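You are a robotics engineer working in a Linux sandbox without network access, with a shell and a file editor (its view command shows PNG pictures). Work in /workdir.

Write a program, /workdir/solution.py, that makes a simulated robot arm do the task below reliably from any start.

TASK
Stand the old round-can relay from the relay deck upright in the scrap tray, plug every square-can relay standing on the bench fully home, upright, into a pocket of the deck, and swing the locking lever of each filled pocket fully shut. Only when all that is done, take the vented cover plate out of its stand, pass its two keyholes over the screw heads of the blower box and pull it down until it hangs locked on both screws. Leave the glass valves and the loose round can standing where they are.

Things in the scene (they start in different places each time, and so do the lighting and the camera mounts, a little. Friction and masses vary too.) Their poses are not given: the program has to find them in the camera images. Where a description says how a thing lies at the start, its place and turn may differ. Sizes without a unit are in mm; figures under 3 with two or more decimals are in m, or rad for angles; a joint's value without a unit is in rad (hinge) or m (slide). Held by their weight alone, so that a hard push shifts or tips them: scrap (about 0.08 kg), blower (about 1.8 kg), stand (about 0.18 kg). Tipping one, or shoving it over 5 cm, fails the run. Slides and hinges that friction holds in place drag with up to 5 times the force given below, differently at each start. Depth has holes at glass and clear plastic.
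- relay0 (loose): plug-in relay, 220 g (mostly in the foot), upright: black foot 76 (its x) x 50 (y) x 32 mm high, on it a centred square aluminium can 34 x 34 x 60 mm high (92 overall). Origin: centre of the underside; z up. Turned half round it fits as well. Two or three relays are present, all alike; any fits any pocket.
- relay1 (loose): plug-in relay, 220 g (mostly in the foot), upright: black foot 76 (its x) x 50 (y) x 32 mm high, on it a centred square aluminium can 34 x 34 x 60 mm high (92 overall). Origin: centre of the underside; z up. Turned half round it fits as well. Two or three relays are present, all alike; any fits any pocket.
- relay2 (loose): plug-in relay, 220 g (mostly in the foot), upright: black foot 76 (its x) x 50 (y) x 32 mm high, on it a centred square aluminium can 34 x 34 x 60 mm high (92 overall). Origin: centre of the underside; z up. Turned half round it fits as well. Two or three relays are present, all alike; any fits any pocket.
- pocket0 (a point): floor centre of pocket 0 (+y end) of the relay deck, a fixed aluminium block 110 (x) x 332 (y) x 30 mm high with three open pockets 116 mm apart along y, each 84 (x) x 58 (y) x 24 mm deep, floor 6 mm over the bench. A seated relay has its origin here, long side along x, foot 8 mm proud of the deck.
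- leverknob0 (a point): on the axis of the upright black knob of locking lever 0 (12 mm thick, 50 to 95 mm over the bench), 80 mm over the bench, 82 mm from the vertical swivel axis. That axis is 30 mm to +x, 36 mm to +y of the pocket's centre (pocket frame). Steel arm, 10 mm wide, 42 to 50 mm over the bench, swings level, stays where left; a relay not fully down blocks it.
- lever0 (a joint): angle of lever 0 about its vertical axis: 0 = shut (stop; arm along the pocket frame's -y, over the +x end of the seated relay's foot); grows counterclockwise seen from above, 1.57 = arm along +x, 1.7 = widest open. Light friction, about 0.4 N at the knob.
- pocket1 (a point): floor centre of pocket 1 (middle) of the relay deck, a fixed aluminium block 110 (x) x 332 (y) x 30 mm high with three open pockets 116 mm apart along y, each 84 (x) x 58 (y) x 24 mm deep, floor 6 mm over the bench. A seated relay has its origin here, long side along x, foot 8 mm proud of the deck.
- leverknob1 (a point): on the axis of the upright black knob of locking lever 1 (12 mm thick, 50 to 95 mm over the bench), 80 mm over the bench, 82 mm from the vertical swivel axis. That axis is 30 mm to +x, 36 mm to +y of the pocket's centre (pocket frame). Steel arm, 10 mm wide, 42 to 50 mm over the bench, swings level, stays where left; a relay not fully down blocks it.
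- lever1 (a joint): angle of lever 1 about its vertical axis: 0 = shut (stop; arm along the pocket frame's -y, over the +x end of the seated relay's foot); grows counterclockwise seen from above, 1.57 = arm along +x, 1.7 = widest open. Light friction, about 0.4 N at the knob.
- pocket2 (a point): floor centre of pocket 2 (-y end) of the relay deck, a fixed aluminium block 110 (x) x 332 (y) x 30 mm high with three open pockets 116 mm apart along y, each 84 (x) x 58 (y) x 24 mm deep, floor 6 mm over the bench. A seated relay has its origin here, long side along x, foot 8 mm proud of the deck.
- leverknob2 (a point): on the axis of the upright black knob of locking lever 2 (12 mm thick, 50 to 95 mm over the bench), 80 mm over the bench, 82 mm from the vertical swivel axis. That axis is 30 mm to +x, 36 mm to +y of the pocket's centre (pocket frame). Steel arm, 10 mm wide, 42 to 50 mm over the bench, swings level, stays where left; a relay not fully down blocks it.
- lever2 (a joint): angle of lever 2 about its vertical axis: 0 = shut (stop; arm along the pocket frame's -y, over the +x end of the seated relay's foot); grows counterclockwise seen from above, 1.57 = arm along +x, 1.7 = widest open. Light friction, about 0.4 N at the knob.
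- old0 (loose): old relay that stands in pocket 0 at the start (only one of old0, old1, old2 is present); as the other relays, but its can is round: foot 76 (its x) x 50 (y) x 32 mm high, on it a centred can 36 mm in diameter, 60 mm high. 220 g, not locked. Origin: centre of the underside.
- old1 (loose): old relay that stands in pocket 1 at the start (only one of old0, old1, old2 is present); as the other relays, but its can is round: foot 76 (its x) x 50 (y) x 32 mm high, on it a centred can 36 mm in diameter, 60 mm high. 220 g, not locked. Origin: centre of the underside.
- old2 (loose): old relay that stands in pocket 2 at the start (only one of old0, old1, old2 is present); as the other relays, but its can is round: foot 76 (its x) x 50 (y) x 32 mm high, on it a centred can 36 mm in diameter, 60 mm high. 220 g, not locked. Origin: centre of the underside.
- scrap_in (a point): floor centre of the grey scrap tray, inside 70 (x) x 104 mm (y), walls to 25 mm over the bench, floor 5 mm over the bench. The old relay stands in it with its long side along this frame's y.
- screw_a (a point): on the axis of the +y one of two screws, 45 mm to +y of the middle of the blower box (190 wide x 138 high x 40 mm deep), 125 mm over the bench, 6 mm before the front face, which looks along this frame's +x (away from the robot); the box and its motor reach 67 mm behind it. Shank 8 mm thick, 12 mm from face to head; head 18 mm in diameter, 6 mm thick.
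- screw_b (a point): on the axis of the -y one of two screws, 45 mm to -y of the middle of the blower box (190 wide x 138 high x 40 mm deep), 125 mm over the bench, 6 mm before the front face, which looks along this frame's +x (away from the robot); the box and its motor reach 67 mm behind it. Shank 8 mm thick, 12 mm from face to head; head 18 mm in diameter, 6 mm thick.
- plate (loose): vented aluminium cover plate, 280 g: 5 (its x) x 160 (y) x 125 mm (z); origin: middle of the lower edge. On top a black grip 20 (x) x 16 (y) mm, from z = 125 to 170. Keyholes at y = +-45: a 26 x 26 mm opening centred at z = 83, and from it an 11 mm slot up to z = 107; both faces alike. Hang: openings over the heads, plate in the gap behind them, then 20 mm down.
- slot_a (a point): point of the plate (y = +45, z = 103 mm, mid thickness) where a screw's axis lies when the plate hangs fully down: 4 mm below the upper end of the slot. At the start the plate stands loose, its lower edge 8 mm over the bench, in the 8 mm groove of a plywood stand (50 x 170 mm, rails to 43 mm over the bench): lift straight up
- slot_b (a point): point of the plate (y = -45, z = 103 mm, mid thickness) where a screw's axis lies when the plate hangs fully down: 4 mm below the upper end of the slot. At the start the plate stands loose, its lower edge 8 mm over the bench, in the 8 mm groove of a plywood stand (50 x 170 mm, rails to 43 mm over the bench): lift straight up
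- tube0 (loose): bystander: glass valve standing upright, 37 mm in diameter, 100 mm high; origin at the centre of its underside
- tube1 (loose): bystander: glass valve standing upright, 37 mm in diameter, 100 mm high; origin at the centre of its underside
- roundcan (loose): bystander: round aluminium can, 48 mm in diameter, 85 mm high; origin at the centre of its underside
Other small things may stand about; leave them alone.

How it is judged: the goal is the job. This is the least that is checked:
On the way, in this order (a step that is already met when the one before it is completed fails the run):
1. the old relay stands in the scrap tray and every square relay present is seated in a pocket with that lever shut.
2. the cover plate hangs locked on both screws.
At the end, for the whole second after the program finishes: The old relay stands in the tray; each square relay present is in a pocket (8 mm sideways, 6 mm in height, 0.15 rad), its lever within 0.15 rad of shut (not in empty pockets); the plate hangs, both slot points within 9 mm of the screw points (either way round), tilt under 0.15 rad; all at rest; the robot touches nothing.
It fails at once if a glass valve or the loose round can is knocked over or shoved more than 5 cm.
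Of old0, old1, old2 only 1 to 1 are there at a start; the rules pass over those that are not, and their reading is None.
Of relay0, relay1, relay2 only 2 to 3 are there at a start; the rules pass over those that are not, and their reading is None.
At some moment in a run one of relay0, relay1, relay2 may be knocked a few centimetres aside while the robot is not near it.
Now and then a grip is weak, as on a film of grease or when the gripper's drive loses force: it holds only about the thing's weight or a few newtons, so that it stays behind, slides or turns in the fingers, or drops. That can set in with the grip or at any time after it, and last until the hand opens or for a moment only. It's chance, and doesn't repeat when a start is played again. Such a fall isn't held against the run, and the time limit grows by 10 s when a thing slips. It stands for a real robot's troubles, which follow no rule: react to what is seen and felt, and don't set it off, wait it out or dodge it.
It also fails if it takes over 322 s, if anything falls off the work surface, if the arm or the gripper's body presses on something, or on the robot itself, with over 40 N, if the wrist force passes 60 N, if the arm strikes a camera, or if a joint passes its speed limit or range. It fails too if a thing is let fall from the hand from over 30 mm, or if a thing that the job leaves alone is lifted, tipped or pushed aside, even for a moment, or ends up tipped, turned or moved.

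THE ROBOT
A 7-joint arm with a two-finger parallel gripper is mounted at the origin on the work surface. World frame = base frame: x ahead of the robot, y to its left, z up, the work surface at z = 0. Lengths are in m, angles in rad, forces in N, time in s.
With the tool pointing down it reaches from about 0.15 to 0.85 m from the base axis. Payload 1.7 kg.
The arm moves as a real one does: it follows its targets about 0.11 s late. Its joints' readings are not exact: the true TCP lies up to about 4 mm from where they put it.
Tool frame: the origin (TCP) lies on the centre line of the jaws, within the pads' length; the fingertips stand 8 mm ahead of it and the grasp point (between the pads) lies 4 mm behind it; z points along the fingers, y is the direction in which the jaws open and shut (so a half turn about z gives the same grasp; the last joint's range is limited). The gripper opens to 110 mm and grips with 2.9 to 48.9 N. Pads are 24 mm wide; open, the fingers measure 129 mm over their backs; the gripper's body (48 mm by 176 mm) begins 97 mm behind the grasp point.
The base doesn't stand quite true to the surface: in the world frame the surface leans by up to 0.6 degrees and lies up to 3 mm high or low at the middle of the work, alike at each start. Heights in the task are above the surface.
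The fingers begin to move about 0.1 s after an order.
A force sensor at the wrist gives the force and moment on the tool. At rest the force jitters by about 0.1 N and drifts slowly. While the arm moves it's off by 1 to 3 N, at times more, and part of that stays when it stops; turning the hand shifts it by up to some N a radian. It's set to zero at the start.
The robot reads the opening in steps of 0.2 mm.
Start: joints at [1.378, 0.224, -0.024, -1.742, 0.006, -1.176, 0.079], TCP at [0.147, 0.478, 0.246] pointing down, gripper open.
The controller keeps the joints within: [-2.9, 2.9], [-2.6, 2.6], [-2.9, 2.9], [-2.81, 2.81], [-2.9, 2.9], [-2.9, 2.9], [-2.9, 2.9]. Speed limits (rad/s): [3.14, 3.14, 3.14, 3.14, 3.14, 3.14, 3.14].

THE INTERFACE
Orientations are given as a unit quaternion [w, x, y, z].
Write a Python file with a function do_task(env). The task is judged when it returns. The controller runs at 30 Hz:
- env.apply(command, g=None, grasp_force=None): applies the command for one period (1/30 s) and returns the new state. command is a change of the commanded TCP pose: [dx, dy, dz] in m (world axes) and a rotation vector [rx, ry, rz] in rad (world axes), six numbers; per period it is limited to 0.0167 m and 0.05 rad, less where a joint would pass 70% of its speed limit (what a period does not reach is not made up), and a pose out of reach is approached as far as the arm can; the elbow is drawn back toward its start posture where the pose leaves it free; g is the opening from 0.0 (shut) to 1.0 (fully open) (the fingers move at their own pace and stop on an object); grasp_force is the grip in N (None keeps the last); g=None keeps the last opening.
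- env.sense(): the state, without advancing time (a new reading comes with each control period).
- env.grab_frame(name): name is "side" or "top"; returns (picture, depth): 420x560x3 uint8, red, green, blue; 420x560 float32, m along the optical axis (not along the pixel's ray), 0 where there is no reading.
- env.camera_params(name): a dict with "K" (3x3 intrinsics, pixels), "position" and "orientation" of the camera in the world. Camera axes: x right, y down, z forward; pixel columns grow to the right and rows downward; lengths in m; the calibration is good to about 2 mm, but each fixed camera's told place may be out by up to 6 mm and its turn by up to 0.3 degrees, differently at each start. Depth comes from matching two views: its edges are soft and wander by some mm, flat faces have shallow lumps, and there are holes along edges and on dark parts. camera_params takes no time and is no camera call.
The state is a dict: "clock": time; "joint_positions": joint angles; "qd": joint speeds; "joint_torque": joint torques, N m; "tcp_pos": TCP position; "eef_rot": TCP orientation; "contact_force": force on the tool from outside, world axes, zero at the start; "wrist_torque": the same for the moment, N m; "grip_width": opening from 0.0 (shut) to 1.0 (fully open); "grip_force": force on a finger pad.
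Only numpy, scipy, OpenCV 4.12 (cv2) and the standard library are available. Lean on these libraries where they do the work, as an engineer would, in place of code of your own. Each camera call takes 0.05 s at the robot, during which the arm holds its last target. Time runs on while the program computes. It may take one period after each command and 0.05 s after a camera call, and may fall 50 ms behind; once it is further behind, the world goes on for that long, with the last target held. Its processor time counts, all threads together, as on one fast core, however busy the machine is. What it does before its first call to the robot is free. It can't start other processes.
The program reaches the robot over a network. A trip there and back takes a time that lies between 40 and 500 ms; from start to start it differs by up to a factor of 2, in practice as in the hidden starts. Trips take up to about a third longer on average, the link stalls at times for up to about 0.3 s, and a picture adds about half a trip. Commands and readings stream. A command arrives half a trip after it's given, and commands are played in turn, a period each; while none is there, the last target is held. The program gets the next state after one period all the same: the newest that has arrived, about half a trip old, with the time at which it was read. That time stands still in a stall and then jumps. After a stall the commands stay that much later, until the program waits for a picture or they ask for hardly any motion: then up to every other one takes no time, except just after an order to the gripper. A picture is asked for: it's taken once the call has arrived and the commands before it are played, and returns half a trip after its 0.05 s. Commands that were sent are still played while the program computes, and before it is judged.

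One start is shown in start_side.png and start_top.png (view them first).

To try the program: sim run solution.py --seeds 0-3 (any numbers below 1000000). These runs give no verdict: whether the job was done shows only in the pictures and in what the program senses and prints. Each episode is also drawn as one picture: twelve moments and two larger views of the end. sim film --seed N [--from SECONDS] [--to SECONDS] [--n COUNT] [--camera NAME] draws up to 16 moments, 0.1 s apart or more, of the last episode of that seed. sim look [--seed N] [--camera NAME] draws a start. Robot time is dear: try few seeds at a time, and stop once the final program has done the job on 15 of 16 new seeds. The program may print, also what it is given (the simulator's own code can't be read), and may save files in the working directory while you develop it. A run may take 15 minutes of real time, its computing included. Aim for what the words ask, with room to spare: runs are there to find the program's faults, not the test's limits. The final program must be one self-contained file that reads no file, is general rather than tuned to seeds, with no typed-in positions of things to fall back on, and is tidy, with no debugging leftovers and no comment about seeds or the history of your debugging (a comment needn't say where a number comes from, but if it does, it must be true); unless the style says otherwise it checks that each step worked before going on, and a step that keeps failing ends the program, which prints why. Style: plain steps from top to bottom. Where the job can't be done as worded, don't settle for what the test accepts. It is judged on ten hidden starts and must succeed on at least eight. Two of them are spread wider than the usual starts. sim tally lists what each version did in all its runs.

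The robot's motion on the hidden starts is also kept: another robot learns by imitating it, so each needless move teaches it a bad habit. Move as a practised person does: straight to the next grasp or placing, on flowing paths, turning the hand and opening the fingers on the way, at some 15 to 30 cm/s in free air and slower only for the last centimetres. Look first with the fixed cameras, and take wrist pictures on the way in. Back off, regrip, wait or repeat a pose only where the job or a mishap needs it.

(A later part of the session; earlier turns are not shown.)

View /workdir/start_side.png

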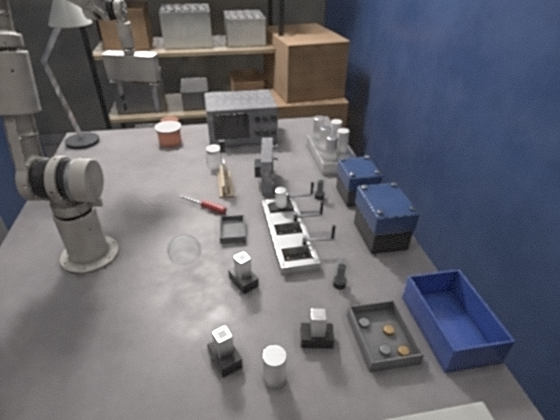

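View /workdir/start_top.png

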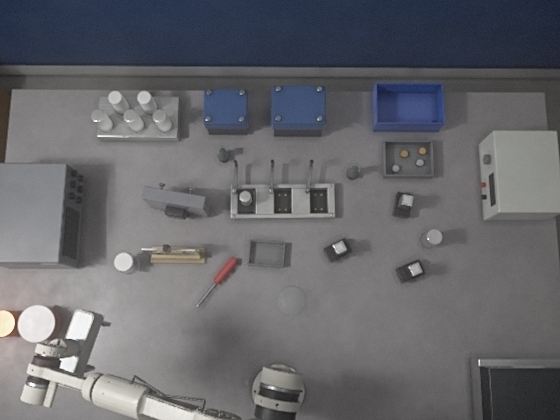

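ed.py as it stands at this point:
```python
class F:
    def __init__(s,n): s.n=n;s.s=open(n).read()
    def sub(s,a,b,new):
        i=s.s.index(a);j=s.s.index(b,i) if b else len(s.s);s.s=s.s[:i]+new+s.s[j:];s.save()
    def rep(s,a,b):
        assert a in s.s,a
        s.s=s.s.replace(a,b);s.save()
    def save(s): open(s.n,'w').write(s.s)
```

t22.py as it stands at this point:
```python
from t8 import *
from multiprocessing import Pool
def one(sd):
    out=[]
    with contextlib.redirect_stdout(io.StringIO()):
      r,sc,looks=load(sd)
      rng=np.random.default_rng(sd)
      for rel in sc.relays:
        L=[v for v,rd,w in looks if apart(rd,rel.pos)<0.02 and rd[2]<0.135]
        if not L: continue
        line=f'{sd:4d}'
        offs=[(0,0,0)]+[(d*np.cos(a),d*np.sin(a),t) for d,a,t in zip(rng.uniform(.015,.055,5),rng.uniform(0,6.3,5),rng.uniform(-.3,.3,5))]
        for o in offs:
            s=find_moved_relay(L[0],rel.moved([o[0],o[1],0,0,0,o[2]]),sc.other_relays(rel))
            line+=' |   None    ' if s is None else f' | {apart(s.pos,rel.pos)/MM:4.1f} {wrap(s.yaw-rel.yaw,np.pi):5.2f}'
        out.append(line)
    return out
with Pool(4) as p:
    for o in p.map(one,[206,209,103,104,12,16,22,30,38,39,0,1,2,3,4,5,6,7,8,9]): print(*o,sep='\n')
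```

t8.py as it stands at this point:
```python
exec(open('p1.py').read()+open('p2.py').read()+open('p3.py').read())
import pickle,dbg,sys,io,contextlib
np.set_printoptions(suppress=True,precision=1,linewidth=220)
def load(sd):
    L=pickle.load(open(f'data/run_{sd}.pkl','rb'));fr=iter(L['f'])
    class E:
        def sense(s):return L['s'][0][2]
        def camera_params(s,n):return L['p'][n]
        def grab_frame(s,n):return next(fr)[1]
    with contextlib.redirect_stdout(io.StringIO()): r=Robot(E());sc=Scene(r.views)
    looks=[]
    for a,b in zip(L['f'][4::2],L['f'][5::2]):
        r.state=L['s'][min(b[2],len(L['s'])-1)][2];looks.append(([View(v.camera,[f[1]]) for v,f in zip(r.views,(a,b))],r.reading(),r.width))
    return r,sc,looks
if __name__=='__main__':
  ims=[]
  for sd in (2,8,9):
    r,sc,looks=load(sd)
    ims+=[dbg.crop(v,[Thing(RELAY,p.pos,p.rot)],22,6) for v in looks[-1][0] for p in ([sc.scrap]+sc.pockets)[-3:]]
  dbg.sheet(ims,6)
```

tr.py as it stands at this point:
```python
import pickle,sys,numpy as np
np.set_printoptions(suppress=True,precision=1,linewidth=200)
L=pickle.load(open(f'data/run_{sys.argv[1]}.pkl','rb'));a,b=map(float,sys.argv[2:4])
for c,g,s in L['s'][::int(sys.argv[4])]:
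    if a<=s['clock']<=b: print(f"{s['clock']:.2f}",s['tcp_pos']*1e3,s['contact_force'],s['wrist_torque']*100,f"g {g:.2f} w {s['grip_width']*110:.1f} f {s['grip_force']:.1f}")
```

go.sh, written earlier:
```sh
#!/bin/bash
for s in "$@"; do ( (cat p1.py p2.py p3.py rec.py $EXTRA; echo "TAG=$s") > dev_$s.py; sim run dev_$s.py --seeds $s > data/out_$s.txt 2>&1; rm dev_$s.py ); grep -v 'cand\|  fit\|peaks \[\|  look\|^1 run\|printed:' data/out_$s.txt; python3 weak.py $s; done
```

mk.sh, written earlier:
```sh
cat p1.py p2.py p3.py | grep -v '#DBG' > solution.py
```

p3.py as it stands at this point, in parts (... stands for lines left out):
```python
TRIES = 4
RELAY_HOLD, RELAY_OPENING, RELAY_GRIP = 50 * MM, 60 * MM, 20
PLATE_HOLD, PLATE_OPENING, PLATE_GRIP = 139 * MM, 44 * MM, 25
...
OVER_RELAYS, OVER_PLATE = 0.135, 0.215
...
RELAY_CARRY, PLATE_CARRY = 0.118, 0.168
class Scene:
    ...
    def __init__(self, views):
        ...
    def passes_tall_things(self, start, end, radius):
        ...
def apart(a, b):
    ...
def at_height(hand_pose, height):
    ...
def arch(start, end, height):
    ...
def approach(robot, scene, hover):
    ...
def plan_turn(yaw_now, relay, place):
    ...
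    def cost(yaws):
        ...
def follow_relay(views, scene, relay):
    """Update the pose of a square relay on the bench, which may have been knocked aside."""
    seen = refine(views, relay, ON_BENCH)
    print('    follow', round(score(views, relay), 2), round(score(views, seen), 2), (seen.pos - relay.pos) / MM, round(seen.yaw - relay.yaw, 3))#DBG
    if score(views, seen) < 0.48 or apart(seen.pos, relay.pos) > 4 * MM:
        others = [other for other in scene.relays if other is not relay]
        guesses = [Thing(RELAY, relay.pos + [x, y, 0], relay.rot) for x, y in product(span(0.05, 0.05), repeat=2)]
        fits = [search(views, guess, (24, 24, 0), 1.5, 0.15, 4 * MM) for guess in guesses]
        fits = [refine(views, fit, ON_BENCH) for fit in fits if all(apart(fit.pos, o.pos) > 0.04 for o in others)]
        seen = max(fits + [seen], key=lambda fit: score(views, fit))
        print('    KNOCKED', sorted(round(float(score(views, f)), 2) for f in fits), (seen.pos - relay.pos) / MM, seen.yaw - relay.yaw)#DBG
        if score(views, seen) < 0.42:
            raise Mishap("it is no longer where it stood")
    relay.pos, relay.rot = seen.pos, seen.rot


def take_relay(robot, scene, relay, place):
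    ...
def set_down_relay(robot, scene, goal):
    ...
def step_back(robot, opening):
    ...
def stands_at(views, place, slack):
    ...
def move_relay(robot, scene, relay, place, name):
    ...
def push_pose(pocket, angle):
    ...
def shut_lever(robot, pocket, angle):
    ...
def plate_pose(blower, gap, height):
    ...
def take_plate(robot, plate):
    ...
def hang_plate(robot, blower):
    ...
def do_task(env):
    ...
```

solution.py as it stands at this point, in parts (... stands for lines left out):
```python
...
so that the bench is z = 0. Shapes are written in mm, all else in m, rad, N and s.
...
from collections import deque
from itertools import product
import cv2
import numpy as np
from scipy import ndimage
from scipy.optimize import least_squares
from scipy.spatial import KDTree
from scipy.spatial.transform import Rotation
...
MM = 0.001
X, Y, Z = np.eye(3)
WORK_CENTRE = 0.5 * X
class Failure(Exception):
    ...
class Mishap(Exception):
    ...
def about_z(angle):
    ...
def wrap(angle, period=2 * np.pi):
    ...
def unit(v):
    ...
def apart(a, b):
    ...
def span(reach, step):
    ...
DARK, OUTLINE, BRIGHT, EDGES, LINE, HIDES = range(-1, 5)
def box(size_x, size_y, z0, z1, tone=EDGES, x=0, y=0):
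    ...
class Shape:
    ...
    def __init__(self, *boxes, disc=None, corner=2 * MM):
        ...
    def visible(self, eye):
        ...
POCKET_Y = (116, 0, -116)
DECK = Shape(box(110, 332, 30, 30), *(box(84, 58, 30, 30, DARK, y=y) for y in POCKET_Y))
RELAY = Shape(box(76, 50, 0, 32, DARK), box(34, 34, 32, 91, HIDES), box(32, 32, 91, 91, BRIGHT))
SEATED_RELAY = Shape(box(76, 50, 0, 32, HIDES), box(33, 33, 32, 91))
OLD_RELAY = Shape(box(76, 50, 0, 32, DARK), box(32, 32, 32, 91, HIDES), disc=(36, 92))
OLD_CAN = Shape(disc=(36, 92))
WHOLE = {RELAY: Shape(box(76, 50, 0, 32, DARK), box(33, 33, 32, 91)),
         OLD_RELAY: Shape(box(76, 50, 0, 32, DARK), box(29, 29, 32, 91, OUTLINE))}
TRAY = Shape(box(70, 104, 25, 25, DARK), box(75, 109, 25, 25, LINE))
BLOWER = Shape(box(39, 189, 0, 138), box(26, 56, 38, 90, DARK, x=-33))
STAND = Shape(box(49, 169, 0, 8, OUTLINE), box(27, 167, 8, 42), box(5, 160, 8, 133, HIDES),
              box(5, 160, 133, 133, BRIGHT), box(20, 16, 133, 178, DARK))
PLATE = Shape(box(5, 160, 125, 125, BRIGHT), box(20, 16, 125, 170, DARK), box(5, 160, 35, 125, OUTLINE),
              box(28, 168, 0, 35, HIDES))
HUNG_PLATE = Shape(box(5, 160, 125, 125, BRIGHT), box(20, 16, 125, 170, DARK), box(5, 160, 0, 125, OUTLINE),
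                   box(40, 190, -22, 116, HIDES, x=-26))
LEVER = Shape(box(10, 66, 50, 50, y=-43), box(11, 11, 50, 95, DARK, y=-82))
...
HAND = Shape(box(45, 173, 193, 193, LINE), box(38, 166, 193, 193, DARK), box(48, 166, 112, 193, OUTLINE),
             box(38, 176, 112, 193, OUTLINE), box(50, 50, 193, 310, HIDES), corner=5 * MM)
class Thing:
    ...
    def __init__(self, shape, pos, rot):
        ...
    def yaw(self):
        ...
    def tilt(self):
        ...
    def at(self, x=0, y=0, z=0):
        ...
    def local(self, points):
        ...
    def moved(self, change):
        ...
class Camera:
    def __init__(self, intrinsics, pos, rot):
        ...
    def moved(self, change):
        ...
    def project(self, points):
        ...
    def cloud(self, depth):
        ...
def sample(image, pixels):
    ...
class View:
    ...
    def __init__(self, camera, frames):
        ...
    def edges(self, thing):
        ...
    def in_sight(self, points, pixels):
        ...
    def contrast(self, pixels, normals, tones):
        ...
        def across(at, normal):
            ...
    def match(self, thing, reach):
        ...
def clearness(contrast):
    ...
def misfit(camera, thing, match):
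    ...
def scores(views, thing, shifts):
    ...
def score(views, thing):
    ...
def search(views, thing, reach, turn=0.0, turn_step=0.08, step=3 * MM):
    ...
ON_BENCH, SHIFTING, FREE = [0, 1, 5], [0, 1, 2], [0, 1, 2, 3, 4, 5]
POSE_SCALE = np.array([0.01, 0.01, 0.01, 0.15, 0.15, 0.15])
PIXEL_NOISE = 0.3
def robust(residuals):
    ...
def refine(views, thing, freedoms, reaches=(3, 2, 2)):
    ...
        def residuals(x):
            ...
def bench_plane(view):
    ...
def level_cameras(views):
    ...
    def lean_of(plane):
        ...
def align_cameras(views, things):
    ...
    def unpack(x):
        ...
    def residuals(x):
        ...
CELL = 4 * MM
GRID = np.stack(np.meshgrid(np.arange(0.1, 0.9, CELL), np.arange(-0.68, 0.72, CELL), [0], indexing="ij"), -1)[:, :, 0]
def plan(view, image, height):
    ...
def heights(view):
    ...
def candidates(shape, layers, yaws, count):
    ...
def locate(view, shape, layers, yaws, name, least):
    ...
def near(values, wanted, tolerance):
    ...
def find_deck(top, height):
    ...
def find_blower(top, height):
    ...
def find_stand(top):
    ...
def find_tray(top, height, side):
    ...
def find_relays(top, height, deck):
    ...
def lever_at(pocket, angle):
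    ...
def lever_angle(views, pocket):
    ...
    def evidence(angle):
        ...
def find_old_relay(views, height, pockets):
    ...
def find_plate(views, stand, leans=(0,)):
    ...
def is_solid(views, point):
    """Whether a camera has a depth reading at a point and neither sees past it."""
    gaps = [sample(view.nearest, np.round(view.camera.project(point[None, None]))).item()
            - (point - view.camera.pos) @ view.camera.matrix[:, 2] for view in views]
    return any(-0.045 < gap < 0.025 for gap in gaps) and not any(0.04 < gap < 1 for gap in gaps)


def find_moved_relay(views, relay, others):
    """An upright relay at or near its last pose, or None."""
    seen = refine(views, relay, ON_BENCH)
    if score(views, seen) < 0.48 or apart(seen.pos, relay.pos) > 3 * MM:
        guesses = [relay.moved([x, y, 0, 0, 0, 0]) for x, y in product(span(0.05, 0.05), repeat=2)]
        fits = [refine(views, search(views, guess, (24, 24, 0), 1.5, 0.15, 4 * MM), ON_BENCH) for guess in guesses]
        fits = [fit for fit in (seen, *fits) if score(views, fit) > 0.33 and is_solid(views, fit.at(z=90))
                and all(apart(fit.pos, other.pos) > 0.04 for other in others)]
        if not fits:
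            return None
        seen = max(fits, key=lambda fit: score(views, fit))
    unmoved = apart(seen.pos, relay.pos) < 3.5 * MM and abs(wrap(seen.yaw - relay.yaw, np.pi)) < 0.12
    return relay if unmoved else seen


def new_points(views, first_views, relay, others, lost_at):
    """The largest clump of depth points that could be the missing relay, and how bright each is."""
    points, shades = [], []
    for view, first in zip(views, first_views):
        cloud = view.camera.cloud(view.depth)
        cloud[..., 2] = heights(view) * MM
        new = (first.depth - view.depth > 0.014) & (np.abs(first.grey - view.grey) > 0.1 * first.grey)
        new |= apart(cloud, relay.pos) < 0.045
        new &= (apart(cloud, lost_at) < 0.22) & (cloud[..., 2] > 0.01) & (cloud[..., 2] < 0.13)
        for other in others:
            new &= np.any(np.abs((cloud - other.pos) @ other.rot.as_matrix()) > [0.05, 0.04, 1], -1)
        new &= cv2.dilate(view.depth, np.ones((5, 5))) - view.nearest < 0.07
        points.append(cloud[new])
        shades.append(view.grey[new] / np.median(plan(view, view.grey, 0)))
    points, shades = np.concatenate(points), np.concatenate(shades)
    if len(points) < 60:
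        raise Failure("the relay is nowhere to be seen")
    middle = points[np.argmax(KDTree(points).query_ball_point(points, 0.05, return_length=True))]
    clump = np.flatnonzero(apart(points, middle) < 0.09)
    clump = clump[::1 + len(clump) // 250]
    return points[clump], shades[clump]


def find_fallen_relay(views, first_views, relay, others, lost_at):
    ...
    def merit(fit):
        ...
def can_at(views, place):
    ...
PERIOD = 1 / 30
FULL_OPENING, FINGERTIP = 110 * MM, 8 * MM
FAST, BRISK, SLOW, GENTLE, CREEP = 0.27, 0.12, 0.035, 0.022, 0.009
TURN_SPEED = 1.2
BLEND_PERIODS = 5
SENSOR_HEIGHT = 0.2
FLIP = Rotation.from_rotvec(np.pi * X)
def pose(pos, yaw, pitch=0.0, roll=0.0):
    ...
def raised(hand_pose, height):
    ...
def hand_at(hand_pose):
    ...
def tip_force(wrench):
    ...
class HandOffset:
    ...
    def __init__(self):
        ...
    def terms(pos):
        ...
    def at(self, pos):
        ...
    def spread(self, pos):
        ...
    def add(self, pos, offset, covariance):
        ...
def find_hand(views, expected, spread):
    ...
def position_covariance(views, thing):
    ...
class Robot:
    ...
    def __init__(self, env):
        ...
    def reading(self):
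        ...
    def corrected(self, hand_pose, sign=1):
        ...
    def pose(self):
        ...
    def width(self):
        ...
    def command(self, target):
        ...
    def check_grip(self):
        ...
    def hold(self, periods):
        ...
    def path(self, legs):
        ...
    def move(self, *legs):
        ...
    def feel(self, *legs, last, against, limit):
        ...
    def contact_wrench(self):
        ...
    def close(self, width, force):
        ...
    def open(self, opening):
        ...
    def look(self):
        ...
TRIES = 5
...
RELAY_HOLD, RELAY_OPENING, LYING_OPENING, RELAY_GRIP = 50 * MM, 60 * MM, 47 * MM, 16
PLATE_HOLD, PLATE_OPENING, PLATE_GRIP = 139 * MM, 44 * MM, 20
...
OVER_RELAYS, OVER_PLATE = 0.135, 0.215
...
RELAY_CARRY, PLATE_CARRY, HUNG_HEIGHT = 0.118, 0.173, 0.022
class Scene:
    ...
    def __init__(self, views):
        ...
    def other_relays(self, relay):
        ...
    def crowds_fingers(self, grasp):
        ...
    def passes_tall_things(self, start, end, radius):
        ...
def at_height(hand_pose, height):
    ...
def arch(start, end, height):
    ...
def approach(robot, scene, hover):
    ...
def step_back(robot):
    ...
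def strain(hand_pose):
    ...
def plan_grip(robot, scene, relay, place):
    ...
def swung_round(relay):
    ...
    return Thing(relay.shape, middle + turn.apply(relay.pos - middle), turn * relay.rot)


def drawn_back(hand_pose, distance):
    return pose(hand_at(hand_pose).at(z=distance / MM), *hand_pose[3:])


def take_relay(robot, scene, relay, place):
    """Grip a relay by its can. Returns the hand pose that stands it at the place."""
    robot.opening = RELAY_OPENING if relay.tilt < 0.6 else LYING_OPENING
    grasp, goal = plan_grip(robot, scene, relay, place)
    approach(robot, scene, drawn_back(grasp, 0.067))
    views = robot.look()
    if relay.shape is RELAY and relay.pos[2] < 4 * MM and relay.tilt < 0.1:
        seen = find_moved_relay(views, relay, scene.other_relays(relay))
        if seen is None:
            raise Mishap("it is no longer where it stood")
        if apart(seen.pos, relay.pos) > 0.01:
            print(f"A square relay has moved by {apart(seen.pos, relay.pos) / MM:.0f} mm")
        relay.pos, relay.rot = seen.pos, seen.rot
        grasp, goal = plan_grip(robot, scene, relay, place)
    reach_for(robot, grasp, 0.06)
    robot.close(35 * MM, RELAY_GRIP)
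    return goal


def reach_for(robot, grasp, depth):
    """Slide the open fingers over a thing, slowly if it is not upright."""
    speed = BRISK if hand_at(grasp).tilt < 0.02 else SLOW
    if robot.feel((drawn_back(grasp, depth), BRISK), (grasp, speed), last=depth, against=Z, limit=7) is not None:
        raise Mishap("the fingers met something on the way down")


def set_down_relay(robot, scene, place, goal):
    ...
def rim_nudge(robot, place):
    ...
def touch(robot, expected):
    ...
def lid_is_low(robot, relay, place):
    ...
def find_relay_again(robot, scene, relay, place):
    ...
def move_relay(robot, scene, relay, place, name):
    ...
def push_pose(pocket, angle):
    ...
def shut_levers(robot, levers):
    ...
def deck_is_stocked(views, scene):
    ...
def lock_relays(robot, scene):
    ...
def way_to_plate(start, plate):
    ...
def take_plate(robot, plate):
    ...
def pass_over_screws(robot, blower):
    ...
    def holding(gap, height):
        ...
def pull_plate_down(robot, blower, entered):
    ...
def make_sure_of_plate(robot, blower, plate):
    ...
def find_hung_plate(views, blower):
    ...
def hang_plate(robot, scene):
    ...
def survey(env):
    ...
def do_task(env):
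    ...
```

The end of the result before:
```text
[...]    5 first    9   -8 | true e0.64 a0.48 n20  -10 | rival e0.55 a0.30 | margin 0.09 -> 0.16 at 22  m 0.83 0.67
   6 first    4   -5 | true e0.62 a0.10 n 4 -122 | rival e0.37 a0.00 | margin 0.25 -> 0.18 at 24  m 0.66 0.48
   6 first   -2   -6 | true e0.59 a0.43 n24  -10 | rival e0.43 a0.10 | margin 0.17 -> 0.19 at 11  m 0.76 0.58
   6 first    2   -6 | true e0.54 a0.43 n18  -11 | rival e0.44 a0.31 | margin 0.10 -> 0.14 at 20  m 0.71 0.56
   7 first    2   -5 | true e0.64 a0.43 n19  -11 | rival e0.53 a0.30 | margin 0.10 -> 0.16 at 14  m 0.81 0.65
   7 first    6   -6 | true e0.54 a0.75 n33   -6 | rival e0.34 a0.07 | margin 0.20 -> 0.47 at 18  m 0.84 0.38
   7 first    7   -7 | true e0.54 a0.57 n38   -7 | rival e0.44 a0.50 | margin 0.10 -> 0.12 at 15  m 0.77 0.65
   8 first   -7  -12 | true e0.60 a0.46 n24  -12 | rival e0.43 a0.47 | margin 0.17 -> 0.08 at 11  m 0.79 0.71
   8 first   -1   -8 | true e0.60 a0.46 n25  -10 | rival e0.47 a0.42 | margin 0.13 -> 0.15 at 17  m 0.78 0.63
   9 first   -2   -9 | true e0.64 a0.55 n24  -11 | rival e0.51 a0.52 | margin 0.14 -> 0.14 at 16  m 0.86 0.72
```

```bash
cd /workdir && export OMP_NUM_THREADS=1 && python3 - <<'E'
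from ed import F
f=F('p1.py')
f.sub('def find_moved_relay','def new_points','''def find_moved_relay(views, relay, others):
    """An upright relay at or near its last pose, or None if no one fit stands out.

    The hand over it may shade or hide its lid, so it takes a clearly better fit to count as moved.
    """
    def unmoved(fit):
        return apart(fit.pos, relay.pos) < 5 * MM and abs(wrap(fit.yaw - relay.yaw, np.pi)) < 0.12

    def merit(fit):
        return score(views, fit) + 0.08 * unmoved(fit)

    seen = refine(views, relay, ON_BENCH)
    print('    follow', round(score(views, seen), 2), (seen.pos - relay.pos) / MM, round(seen.yaw - relay.yaw, 3))#DBG
    if score(views, seen) > 0.48 and unmoved(seen):
        return relay
    guesses = [Thing(SHADED_RELAY, relay.at(x, y), relay.rot) for x, y in product(span(64, 32), repeat=2)]
    guesses = sorted((search(views, guess, (16, 16, 0), 0.75, 0.15, 4 * MM) for guess in guesses), key=merit)[-7:]
    fits = [refine(views, guess, ON_BENCH) for guess in (Thing(SHADED_RELAY, relay.pos, relay.rot), *guesses)]
    fits = [fit for fit in fits if all(apart(fit.pos, other.pos) > 0.04 for other in others)
            and merit(fit) > (0.4 if is_solid(views, fit.at(z=90)) else 0.48)]
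    print('    KNOCKED', [(round(float(score(views, f)), 2), ((f.pos - relay.pos) / MM).round()) for f in fits])#DBG
    best = max(fits, key=merit, default=None)
    if best is None or any(apart(fit.pos, best.pos) > 0.01 and merit(fit) > merit(best) - 0.04 for fit in fits):
        return None
    return relay if unmoved(best) else refine(views, Thing(RELAY, best.pos, best.rot), ON_BENCH)


''')
f=F('p3.py')
f.rep('"it is no longer where it stood"','"it is not clearly seen where it stood"')
E
sed -i 's/\[206,209/[223,213,206,209/' t22.py; python3 t22.py > o22.txt; wc -l o22.txt; awk -F'|' '{b=0; for(i=2;i<=NF;i++){split($i,a," "); if(a[1]=="None"||a[1]+0>3)b=1} if(b||NR<4)print}' o22.txt
cat > t29.py <<'E'
from t8 import *
import time
r,sc,looks=load(223)
for rel in sc.relays:
    v=[v for v,rd,w in looks if apart(rd,rel.pos)<0.02 and rd[2]<0.135][0];o=[]
    for dy in np.arange(-60,61,10):
        t=time.process_time()
        with contextlib.redirect_stdout(io.StringIO()): s=find_moved_relay(v,Thing(RELAY,rel.pos+[0,dy*MM,0],rel.rot),sc.other_relays(rel))
        o.append(None if s is None else round(apart(s.pos,rel.pos)/MM))
    print(o,time.process_time()-t)
E
python3 t29.py
```

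```text
55 o22.txt
 223 |  0.0  0.00 |   None     |  0.7 -0.01 |  1.0  0.02 |  1.0  0.02 |  1.0  0.02
 223 |  0.0  0.00 |  0.5  0.01 |  0.5  0.01 |  0.5  0.01 |  0.5  0.01 |  0.4  0.01
 223 |  0.0  0.00 |   None     |  0.6  0.02 |   None     |   None     |   None    
 104 |  0.0  0.00 |  4.0  0.03 |  4.1  0.03 |  4.0  0.03 |  4.0  0.03 |  4.0  0.03
  12 | 71.9  0.01 | 71.9  0.01 | 71.9  0.01 | 71.9  0.01 | 72.0  0.01 | 72.0  0.01
   5 |  0.0  0.00 |  1.6  0.01 |  3.0  0.00 |  3.1  0.00 |  2.7  0.01 |  1.6  0.01
   6 | 62.4  0.02 | 62.4  0.01 | 62.4  0.01 | 62.4  0.01 | 62.4  0.01 | 62.4  0.02
   7 | 55.7 -0.02 | 52.3  0.13 |   None     | 55.7 -0.02 | 55.7 -0.02 | 55.7 -0.02
[None, 1, 1, 1, 20, 10, 0, 1, 1, 1, 1, None, None] 0.4400751200000004
[0, 0, 0, 0, None, None, 0, 0, 0, 0, 0, 0, 0] 0.4302271839999996
[None, None, None, 30, None, None, 0, 1, None, None, 1, None, 1] 0.445311899
```

```bash
cd /workdir && export OMP_NUM_THREADS=1 && python3 - <<'E'
from ed import F
f=F('p3.py')
f.sub('def take_relay','def reach_for','''def follow_knock(robot, scene, relay, views):
    """Update the pose of a relay on the bench, stepping back if the hand spoils the view of it."""
    others = scene.other_relays(relay)
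    seen = find_moved_relay(views, relay, others)
    if seen is None:
        print("A square relay is not clearly seen under the hand")
        views = step_back(robot)
        seen = (find_moved_relay(views, relay, others)
                or find_fallen_relay(views, scene.first_views, relay, others, relay.pos))
    if apart(seen.pos, relay.pos) > 0.01:
        print(f"A square relay has moved by {apart(seen.pos, relay.pos) / MM:.0f} mm")
    relay.pos, relay.rot = seen.pos, seen.rot


def take_relay(robot, scene, relay, place):
    """Grip a relay by its can. Returns the hand pose that stands it at the place."""
    robot.opening = RELAY_OPENING if relay.tilt < 0.6 else LYING_OPENING
    grasp, goal = plan_grip(robot, scene, relay, place)
    approach(robot, scene, drawn_back(grasp, 0.067))
    views = robot.look()
    if relay.shape is RELAY and relay.pos[2] < 4 * MM and relay.tilt < 0.1:
        follow_knock(robot, scene, relay, views)
        grasp, goal = plan_grip(robot, scene, relay, place)
        if apart(robot.pose, grasp) > 0.1:
            approach(robot, scene, drawn_back(grasp, 0.067))
    reach_for(robot, grasp, 0.06)
    robot.close(35 * MM, RELAY_GRIP)
    return goal


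''')
E
cat > unsure.py <<'E'

_f=find_moved_relay;_n=[0]
def find_moved_relay(*a):
    _n[0]+=1
    return None if _n[0]==2 else _f(*a)
E
sh mk.sh; awk 'length>120' solution.py; EXTRA=unsure.py ./go.sh 223
```

```text
seed 223: ran (65.46 s, 1.53 s of it while the program computed)
  peaks (forces smoothed over 0.04 s; joint_speed as a share of its limit): {'wrist_N': 30.14, 'joint_speed': 0.45}
        contact [0.145 0.126 1.108] 10.875
        follow 0.52 [-0.003  0.681  0.   ] 0.023
        contact [ 0.205  0.018 -1.205] 18.8333
    A square relay is not clearly seen under the hand
        follow 0.59 [-0.072 -0.329  0.   ] 0.015
        contact [ 0.185  0.03  -0.72 ] 32.3083
        follow 0.59 [-0.269  0.377  0.   ] 0.009
        contact [ 0.323  0.105 -0.598] 40.8667
        lever 1.16 [-2.287 -0.056  0.593] 46.1
        lever 1.24 [-2.486 -0.069  0.54 ] 49.0667
        lever 1.2 [-2.59   0.454  0.558] 52.0333
        stands 0.8 [ 0.731 -1.252  2.717]
        stands 0.74 [-0.26   1.518 -2.614]
        stands 0.79 [-2.974  3.619 -0.846]
        stands 0.75 [2.663 2.792 2.606]
        in 5 61.1083
        down [  0.107  -0.387 -20.188] 62.575
        hung 0.66 [0.253 2.    1.589]
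    Done: the old relay is in the tray, 3 relays are locked and the plate hangs.
seed 223 drawn, picture: /workdir/pics/film_114_223.png
```

```bash
cd /workdir && export OMP_NUM_THREADS=1 && md5sum solution.py && sim run solution.py --seeds 230-237 | grep -v '^  printed'
```

```text
475e1ccd612eb32310593ce39ac22ec6  solution.py
seed 230: ran (60.93 s, 1.57 s of it while the program computed)
  peaks (forces smoothed over 0.04 s; joint_speed as a share of its limit): {'wrist_N': 18.05, 'joint_speed': 0.45}
    The relay's foot caught a rim
    Done: the old relay is in the tray, 3 relays are locked and the plate hangs.
seed 231: ran (52.01 s, 1.41 s of it while the program computed)
  peaks (forces smoothed over 0.04 s; joint_speed as a share of its limit): {'wrist_N': 18.88, 'joint_speed': 0.55}
    Done: the old relay is in the tray, 2 relays are locked and the plate hangs.
seed 232: ran (55.74 s, 5.81 s of it while the program computed)
  peaks (forces smoothed over 0.04 s; joint_speed as a share of its limit): {'wrist_N': 43.96, 'joint_speed': 0.42}
    Trouble with the old relay: it was not felt to reach the floor
    The relay's foot caught a rim
    Trouble with the old relay: it was not felt to reach the floor
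    Trouble with the old relay: the fingers met something on the way down
    Trouble with the old relay: the fingers met something on the way down
    Trouble with the old relay: the fingers met something on the way down
    Stopped: the old relay could not be put in its place
seed 233: ran (48.12 s, 1.38 s of it while the program computed)
  peaks (forces smoothed over 0.04 s; joint_speed as a share of its limit): {'wrist_N': 19.28, 'joint_speed': 0.39}
    Done: the old relay is in the tray, 2 relays are locked and the plate hangs.
seed 234: ran (61.01 s, 1.76 s of it while the program computed)
  peaks (forces smoothed over 0.04 s; joint_speed as a share of its limit): {'wrist_N': 21.58, 'joint_speed': 0.46}
    Done: the old relay is in the tray, 3 relays are locked and the plate hangs.
seed 235: ran (58.52 s, 1.88 s of it while the program computed)
  peaks (forces smoothed over 0.04 s; joint_speed as a share of its limit): {'wrist_N': 18.15, 'joint_speed': 0.55}
    Done: the old relay is in the tray, 3 relays are locked and the plate hangs.
seed 236: ran (62.38 s, 1.77 s of it while the program computed)
  peaks (forces smoothed over 0.04 s; joint_speed as a share of its limit): {'wrist_N': 27.09, 'joint_speed': 0.45}
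    A square relay has moved by 71 mm
    Done: the old relay is in the tray, 3 relays are locked and the plate hangs.
seed 237: ran (55.48 s, 1.29 s of it while the program computed)
  peaks (forces smoothed over 0.04 s; joint_speed as a share of its limit): {'wrist_N': 19.61, 'joint_speed': 0.47}
    Trouble with the old relay: the grip went slack
    Done: the old relay is in the tray, 2 relays are locked and the plate hangs.
seed 230 drawn, picture: /workdir/pics/film_122_230.png
seed 231 drawn, picture: /workdir/pics/film_122_231.png
seed 232 drawn, picture: /workdir/pics/film_122_232.png
seed 233 drawn, picture: /workdir/pics/film_122_233.png
seed 234 drawn, picture: /workdir/pics/film_122_234.png
seed 235 drawn, picture: /workdir/pics/film_122_235.png
seed 236 drawn, picture: /workdir/pics/film_122_236.png
seed 237 drawn, picture: /workdir/pics/film_122_237.png
8 run
```

View /workdir/pics/film_122_232.png

```bash
cd /workdir && sim film --seed 232 --from 6 --to 28.5 --n 16 --camera side
```

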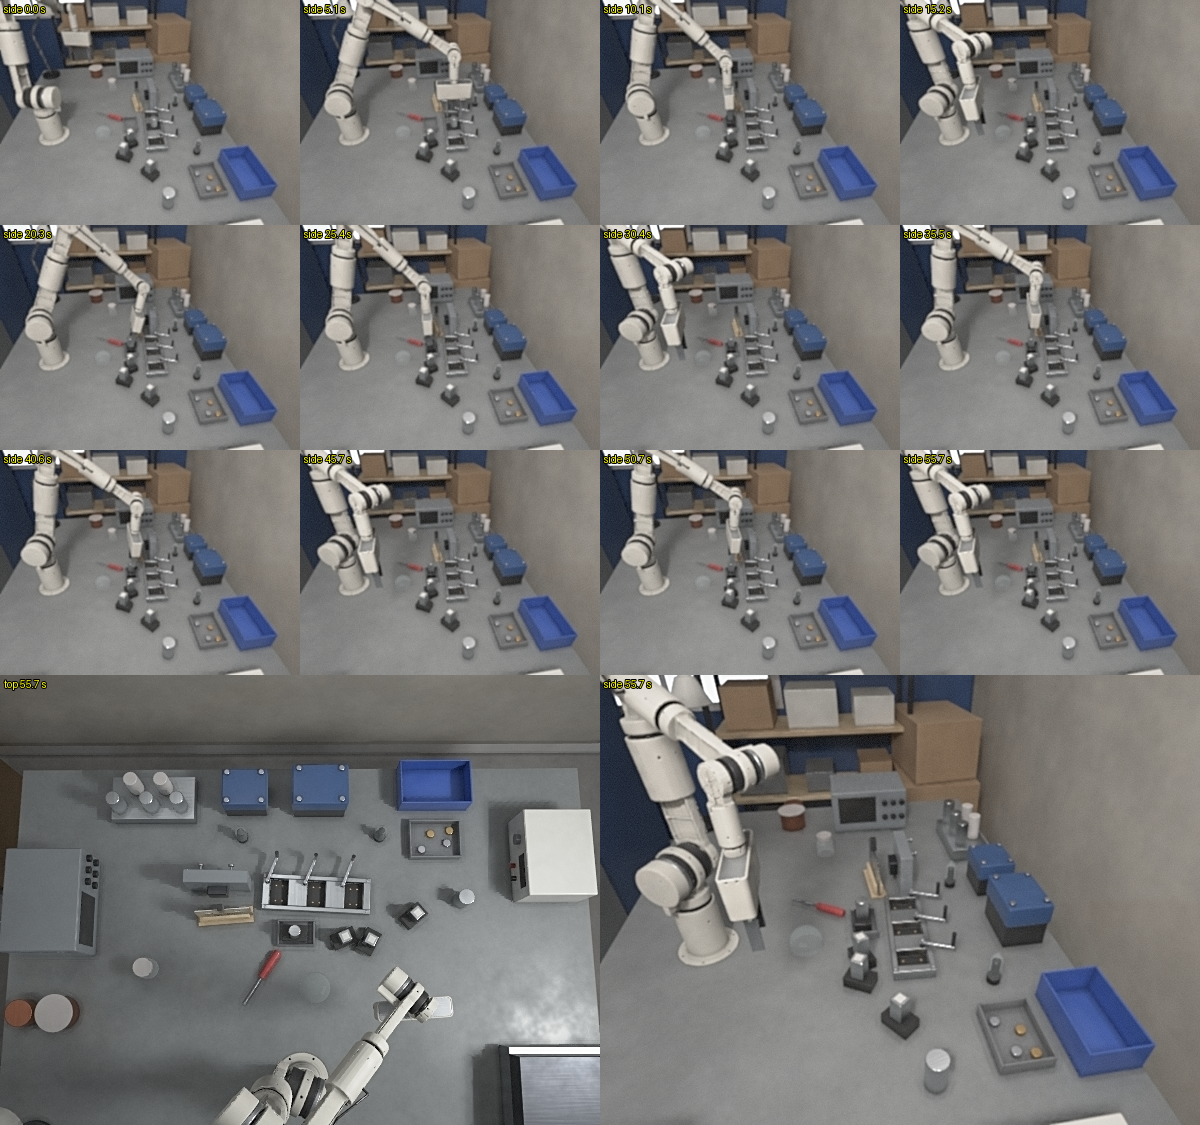

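```text
picture: /workdir/pics/part_3_232.png
```

```bash
cd /workdir && export OMP_NUM_THREADS=1 && ./go.sh 232 >/dev/null; grep -v 'cand\|peaks \[' data/out_232.txt | head -60; python3 tr.py 232 8 12 2; grep -h -m1 "contact" data/out_*.txt
```

```text
seed 232: ran (56.92 s, 1.41 s of it while the program computed)
  peaks (forces smoothed over 0.04 s; joint_speed as a share of its limit): {'wrist_N': 17.97, 'joint_speed': 0.42}
  printed:
      look t=5.5 [ 0.56 -0.04  0.12  1.51] seen [-0.4  5.6 -0.7] was [0. 0. 0.] now [-0.4  5.5 -0.6] sd [0.6 0.9 0.7] 0.66 lag [0.1 0.4 0.5]
        contact [0.196 0.136 0.666] 10.95
      look t=13.1 [ 0.42 -0.13  0.12  0.37] seen [-1.8  4.7 -0.6] was [-0.4  5.5 -0.6] now [-1.4  4.9 -0.7] sd [0.6 1.  0.9] 0.7 lag [0.3 0.5 0.8]
        follow 0.57 [-0.485  1.714  0.   ] -0.007
        contact [-0.168 -0.023 -0.117] 18.2167
      look t=21.1 [ 0.38 -0.22  0.12  1.06] seen [-2.6  4.5 -1.4] was [-1.7  4.9 -0.7] now [-2.2  4.6 -1.1] sd [0.6 0.9 0.8] 0.66 lag [ 0.1  0.3 -0. ]
        follow 0.61 [-0.23   0.717  0.   ] 0.004
        contact [0.152 0.039 0.162] 26.175
      look t=28.9 [ 0.49 -0.35  0.12  0.69] seen [-1.4  3.  -0.6] was [-2.3  4.6 -1.2] now [-1.6  3.8 -1.1] sd [0.6 1.1 1. ] 0.67 lag [0.3 0.4 0.3]
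        follow 0.66 [ 0.277 -0.527  0.   ] -0.009
        contact [ 0.165 -0.078  0.201] 33.775
        lever 1.28 [-1.526  0.53   0.624] 37.975
        lever 1.24 [-1.759  0.137  0.568] 40.875
        lever 1.24 [-1.961  0.272  0.538] 43.8083
      look t=46.7 [0.49 0.23 0.2  0.07] seen [-2.8  4.3  2. ] was [-0.8  6.  -0.1] now [-2.2  5.5  0.9] sd [0.6 1.8 1.1] 0.59 lag [ 0.2 -0.6  0.5]
        stands 0.62 [ 1.403  0.461 -1.227]
          gaps [-0.01  -0.036]
        stands 0.68 [0.274 0.815 0.367]
          gaps [-0.016 -0.036]
        stands 0.71 [-0.278 -0.067  1.846]
          gaps [-0.012 -0.03 ]
        stands 0.69 [ 1.915 -0.055  1.184]
          gaps [-0.013 -0.028]
      look t=51.1 [ 0.64  0.25  0.18 -0.03] seen [-1.9  3.7  2.4] was [-1.4  5.6  1. ] now [-1.6  5.1  1.5] sd [0.7 1.8 1.2] 0.54 lag [0.1 0.1 1. ]
        in 5 52.5667
        down [  0.192  -0.373 -19.552] 54.0
      look t=55.5 [ 0.62  0.25  0.22 -0.03] seen [-1.5  2.5  2.7] was [-1.7  5.1  1.5] now [-1.6  4.4  1.8] sd [0.7 1.8 1.1] 0.53 lag [-0.1 -0.   0.5]
          gaps [7.265 0.249]
          gaps [7.28 0.28]
          gaps [7.29  0.296]
          gaps [0.075 0.125]
          gaps [0.036 0.129]
          gaps [7.245 0.2  ]
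          gaps [-0.524  0.213]
          gaps [-0.533  0.207]
        hung 0.56 [-0.435  2.     3.861]
          gaps [-0.062 -0.013]
    Done: the old relay is in the tray, 3 relays are locked and the plate hangs.
seed 232 drawn, picture: /workdir/pics/film_123_232.png
1 run
8.02 [552.2 -47.9 166.9] [ 1.2 -1.2 -1.1] [-5.8 -1.8  1.5] g 0.00 w 35.5 f 16.0
8.08 [547.9 -45.7 171.9] [ 0.6 -0.2 -1.3] [-3.5 -6.9  0.7] g 0.00 w 35.5 f 16.0
8.15 [541.2 -42.7 173.3] [ 0.6  0.2 -2.2] [-1.3  0.  -0.1] g 0.00 w 35.5 f 16.0
8.22 [533.8 -39.4 173.1] [ 0.4  1.3 -2.5] [-0.9  2.2  0.8] g 0.00 w 35.5 f 16.0
8.28 [526.8 -36.1 172.9] [-0.4 -0.  -2.2] [-1.1  0.7 -1.1] g 0.00 w 35.5 f 16.0
8.35 [520.1 -32.7 172.8] [-0.2 -0.6 -2.2] [-0.2  0.7  0.7] g 0.00 w 35.5 f 16.0
8.42 [513.4 -29.5 172.9] [-1.   0.7 -1.7] [-0.3  1.   0.4] g 0.00 w 35.5 f 16.0
8.48 [506.7 -26.2 172.9] [ 1.3  0.3 -2.3] [-1.2 -0.1  0.6] g 0.00 w 35.5 f 16.0
8.55 [500. -23. 173.] [ 0.5 -0.1 -2.6] [-0.9  0.9  0.4] g 0.00 w 35.5 f 16.0
8.62 [493.3 -19.7 173. ] [ 0.8  0.2 -2.1] [ 0.2 -0.4 -0.9] g 0.00 w 35.5 f 16.0
8.68 [486.6 -16.5 173.1] [ 1.1 -0.1 -3.6] [-1.1  0.4  0.3] g 0.00 w 35.5 f 16.0
8.75 [480.  -13.3 173.1] [-0.  -0.2 -3.3] [-1.4  0.9  0.6] g 0.00 w 35.5 f 16.0
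8.82 [473.3 -10.  173.2] [ 0.5 -0.2 -3.9] [-0.4  1.3 -0.2] g 0.00 w 35.5 f 16.0
8.88 [466.6  -6.8 173.2] [-0.4  0.4 -3.2] [-1.6  0.   0.2] g 0.00 w 35.5 f 16.0
8.95 [459.9  -3.5 173.3] [ 0.4  0.2 -2.8] [-1.4  0.2 -0. ] g 0.00 w 35.5 f 16.0
9.02 [453.2  -0.2 173.3] [ 0.1 -0.3 -2.5] [-1.7  0.8 -1.1] g 0.00 w 35.5 f 16.0
9.08 [446.6   3.1 173.2] [-0.5 -1.2 -2.4] [ 0.6  3.  -1.4] g 0.00 w 35.5 f 16.0
9.15 [440.8   6.2 171.7] [-0.3 -0.6 -1.7] [ 1.9  4.5 -0.8] g 0.00 w 35.5 f 16.0
9.22 [436.3   8.4 167.3] [-0.6 -0.4 -2. ] [-1.   5.4 -1.6] g 0.00 w 35.5 f 16.0
9.28 [433.3  10.1 159.3] [ 0.3  0.3 -2.1] [ 4.1  6.5 -0.8] g 0.00 w 35.5 f 16.0
9.35 [431.4  10.6 147.9] [ 1.   0.3 -1.5] [-2.8  3.5 -1.4] g 0.00 w 35.5 f 16.0
9.42 [430.4  11.2 134.8] [ 0.9  0.4 -1.9] [ 1.3  2.2 -0.1] g 0.00 w 35.5 f 16.0
9.48 [429.8  11.4 122.5] [ 1.1  1.4 -4. ] [-0.3  1.7  0.7] g 0.00 w 35.5 f 16.0
9.55 [429.6  11.7 112.3] [ 0.1 -0.8 -3. ] [-1.4  1.2 -0.2] g 0.00 w 35.5 f 16.0
9.62 [429.7  12.4 104. ] [ 0.   0.7 -4.1] [-2.6  1.6 -0.8] g 0.00 w 35.5 f 16.0
9.68 [429.9  13.6  96.9] [-0.3  0.4 -3.1] [-1.3 -0.7  0.8] g 0.00 w 35.5 f 16.0
9.75 [429.7  14.9  90.8] [-0.2 -0.2 -3.7] [-1.4  1.  -0.4] g 0.00 w 35.5 f 16.0
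9.82 [429.4  15.9  86. ] [-0.2  1.  -3.7] [0.8 0.5 0.3] g 0.00 w 35.5 f 16.0
9.88 [429.3  16.5  82.5] [ 0.1  0.2 -3.2] [ 1.   1.5 -0.6] g 0.00 w 35.5 f 16.0
9.95 [429.3  16.7  79.8] [-0.2  0.4 -2.5] [-0.   0.5 -1.3] g 0.00 w 35.5 f 16.0
10.02 [429.3  16.7  77.3] [ 0.4  0.2 -2.9] [-0.8 -0.  -0.8] g 0.00 w 35.5 f 16.0
10.08 [429.2  16.8  74.9] [ 0.7 -0.  -3.3] [-0.5  0.4 -0.5] g 0.00 w 35.5 f 16.0
10.15 [429.   16.8  72.4] [ 0.7  0.  -3.2] [ 0.2  1.1 -0.3] g 0.00 w 35.5 f 16.0
10.22 [429.   16.7  70. ] [ 0.2  0.1 -2.8] [-1.5  0.9  0.3] g 0.00 w 35.5 f 16.0
10.28 [428.9  16.7  67.5] [ 0.7  0.2 -2.4] [-0.4  1.6  0.2] g 0.00 w 35.5 f 16.0
10.35 [428.9  16.7  65.1] [ 0.2 -0.  -3.1] [-1.  -0.2  0.1] g 0.00 w 35.5 f 16.0
10.42 [428.8  16.7  62.8] [ 0.2  0.1 -3.5] [-1.6  0.1  0.4] g 0.00 w 35.5 f 16.0
10.48 [428.7  16.7  60.6] [ 0.3 -0.1 -3.3] [-0.2  0.3 -0.8] g 0.00 w 35.5 f 16.0
10.55 [428.7  16.7  58.7] [ 0.1  0.  -3. ] [-0.7  0.8 -0.4] g 0.00 w 35.5 f 16.0
10.62 [428.6  16.7  57.2] [ 0.2 -0.2 -2.9] [-1.2  0.3 -0.1] g 0.00 w 35.5 f 16.0
10.68 [428.6  16.6  56.2] [ 0.4 -0.3 -2.9] [-0.8 -0.1  0.1] g 0.00 w 35.5 f 16.0
10.75 [428.7  16.6  55.5] [ 0.3  0.2 -2.8] [-1.   0.1 -0.6] g 0.00 w 35.5 f 16.0
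10.82 [428.8  16.6  54.9] [ 0.4 -0.  -2.7] [-1.5 -1.1 -1.1] g 0.00 w 35.5 f 16.0
10.88 [428.8  16.7  54.4] [-0.4  0.8  1.9] [ 6.1 11.9 -1. ] g 0.00 w 35.5 f 16.0
10.95 [428.9  16.8  54.3] [-2.3  1.4  9.4] [-2.5 50.9 -4.4] g 0.00 w 35.5 f 16.0
11.02 [429.2  16.7  54.2] [-3.5  1.2 16.4] [ 4.9 79.5 -1.7] g 0.55 w 35.5 f 16.0
11.08 [429.5  16.6  54.2] [-2.3  0.7 10.6] [-1.5 56.6 -0.4] g 0.55 w 35.5 f 16.0
11.15 [429.5  16.6  54.3] [ 0.5  0.2 -0.4] [-6.1 -8.1  1.4] g 0.55 w 35.8 f 4.0
11.22 [429.3  16.7  54.2] [ 0.2 -0.   0.2] [-0.7  0.4 -0.2] g 0.55 w 42.1 f 0.0
11.28 [429.2  16.7  54.2] [ 0.2 -0.  -0.1] [ 0.5 -0.5  0.2] g 0.55 w 51.7 f 0.0
11.35 [429.1  16.7  54.3] [ 0.2 -0.   0.1] [-1.   0.8 -0.9] g 0.55 w 57.8 f 0.0
11.42 [429.1  16.7  54.4] [0.3 0.  0. ] [-0.8 -0.4  0.1] g 0.55 w 59.5 f 0.0
11.48 [428.8  16.7  55.1] [ 0.5  0.1 -0.4] [-0.5 -1.8 -0.8] g 0.55 w 59.9 f 0.0
11.55 [427.5  16.5  57.9] [-0.1  0.  -0.3] [-0.   1.8  0.4] g 0.55 w 59.9 f 0.0
11.62 [426.8  16.3  64.7] [ 0.3 -1.1 -0.4] [-3.   1.9  0.4] g 0.55 w 59.9 f 0.0
11.68 [427.1  16.7  76.1] [ 0.3 -0.7 -0.2] [ 0.4 -0.2 -0.2] g 0.55 w 59.9 f 0.0
11.75 [427.8  16.5  91.1] [-1.3  0.7  0.2] [ 1.1  0.2 -0.7] g 0.55 w 59.9 f 0.0
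11.82 [428.6  14.9 106.9] [-0.1 -0.   0.7] [ 2.9 -1.1 -1.1] g 0.55 w 59.9 f 0.0
11.88 [429.2  10.2 120.1] [ 1.3 -0.3  1. ] [ 6.5 -1.  -0.2] g 0.55 w 59.9 f 0.0
11.95 [429.    1.  128.9] [ 1.  -0.5  0.3] [ 7.9 -0.8 -0.7] g 0.55 w 59.9 f 0.0
        contact [ 0.014  0.137 -0.034] 10.5583
    contact [0.12  0.077 0.704]
        contact [0.06  0.049 1.57 ] 10.1833
        contact [0.052 0.141 0.775] 11.1333
        contact [ 0.075 -0.004  0.032] 11.1333
        contact [0.168 0.082 1.187] 10.6417
        contact [0.068 0.333 1.143] 11.2333
        contact [0.139 0.065 1.437] 10.125
        contact [0.163 0.126 0.818] 10.3167
        contact [0.245 0.142 0.607] 16.15
        contact [-0.014  0.212  0.034] 10.7333
        contact [0.07  0.255 0.146] 11.9083
        contact [0.145 0.126 1.108] 10.875
        contact [0.196 0.136 0.666] 10.95
    contact [0.258 0.216 0.336]
        contact [0.155 0.155 0.628] 10.575
        contact [0.083 0.057 1.312] 11.1833
        contact [ 0.208 -0.006  0.993] 10.825
        contact [0.18  0.146 0.397] 15.2667
        contact [0.153 0.141 0.846] 10.1833
        contact [0.11  0.286 1.564] 18.5333
        contact [0.017 0.28  1.114] 11.275
        contact [0.115 0.059 0.592] 11.2833
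        contact [0.334 0.212 0.077] 10.8417
```

View /workdir/pics/part_3_232.png

```bash
cd /workdir && grep -h -A1 "stands" data/out_*.txt | grep gaps | tr -d '[]' | awk '{print $3}' | sort -n | tr '\n' ' '
```

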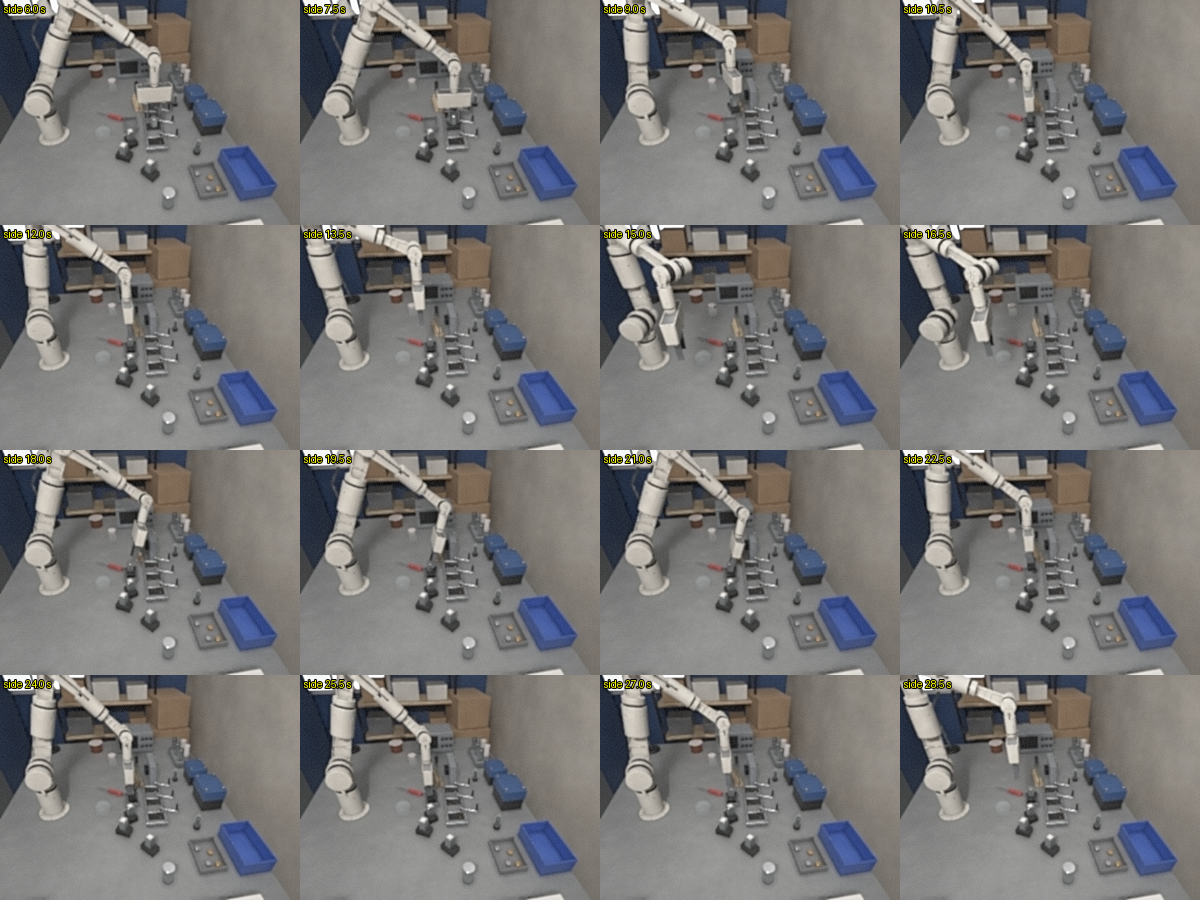

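```text
-0.039 -0.036 -0.036 -0.031 -0.03 -0.03 -0.028 -0.028 -0.027 -0.027 -0.026 -0.025 -0.025 -0.024 -0.024 -0.024 -0.024 -0.023 -0.023 -0.023 -0.022 -0.022 -0.022 -0.022 -0.022 -0.022 -0.022 -0.021 -0.021 -0.02 -0.02 -0.02 -0.02 -0.02 -0.02 -0.02 -0.02 -0.019 -0.019 -0.019 -0.018 -0.018 -0.017 -0.016 -0.016 -0.015 -0.015 -0.015 -0.013 -0.013 -0.013 -0.012 -0.012 -0.011 -0.009 -0.007 -0.007
```

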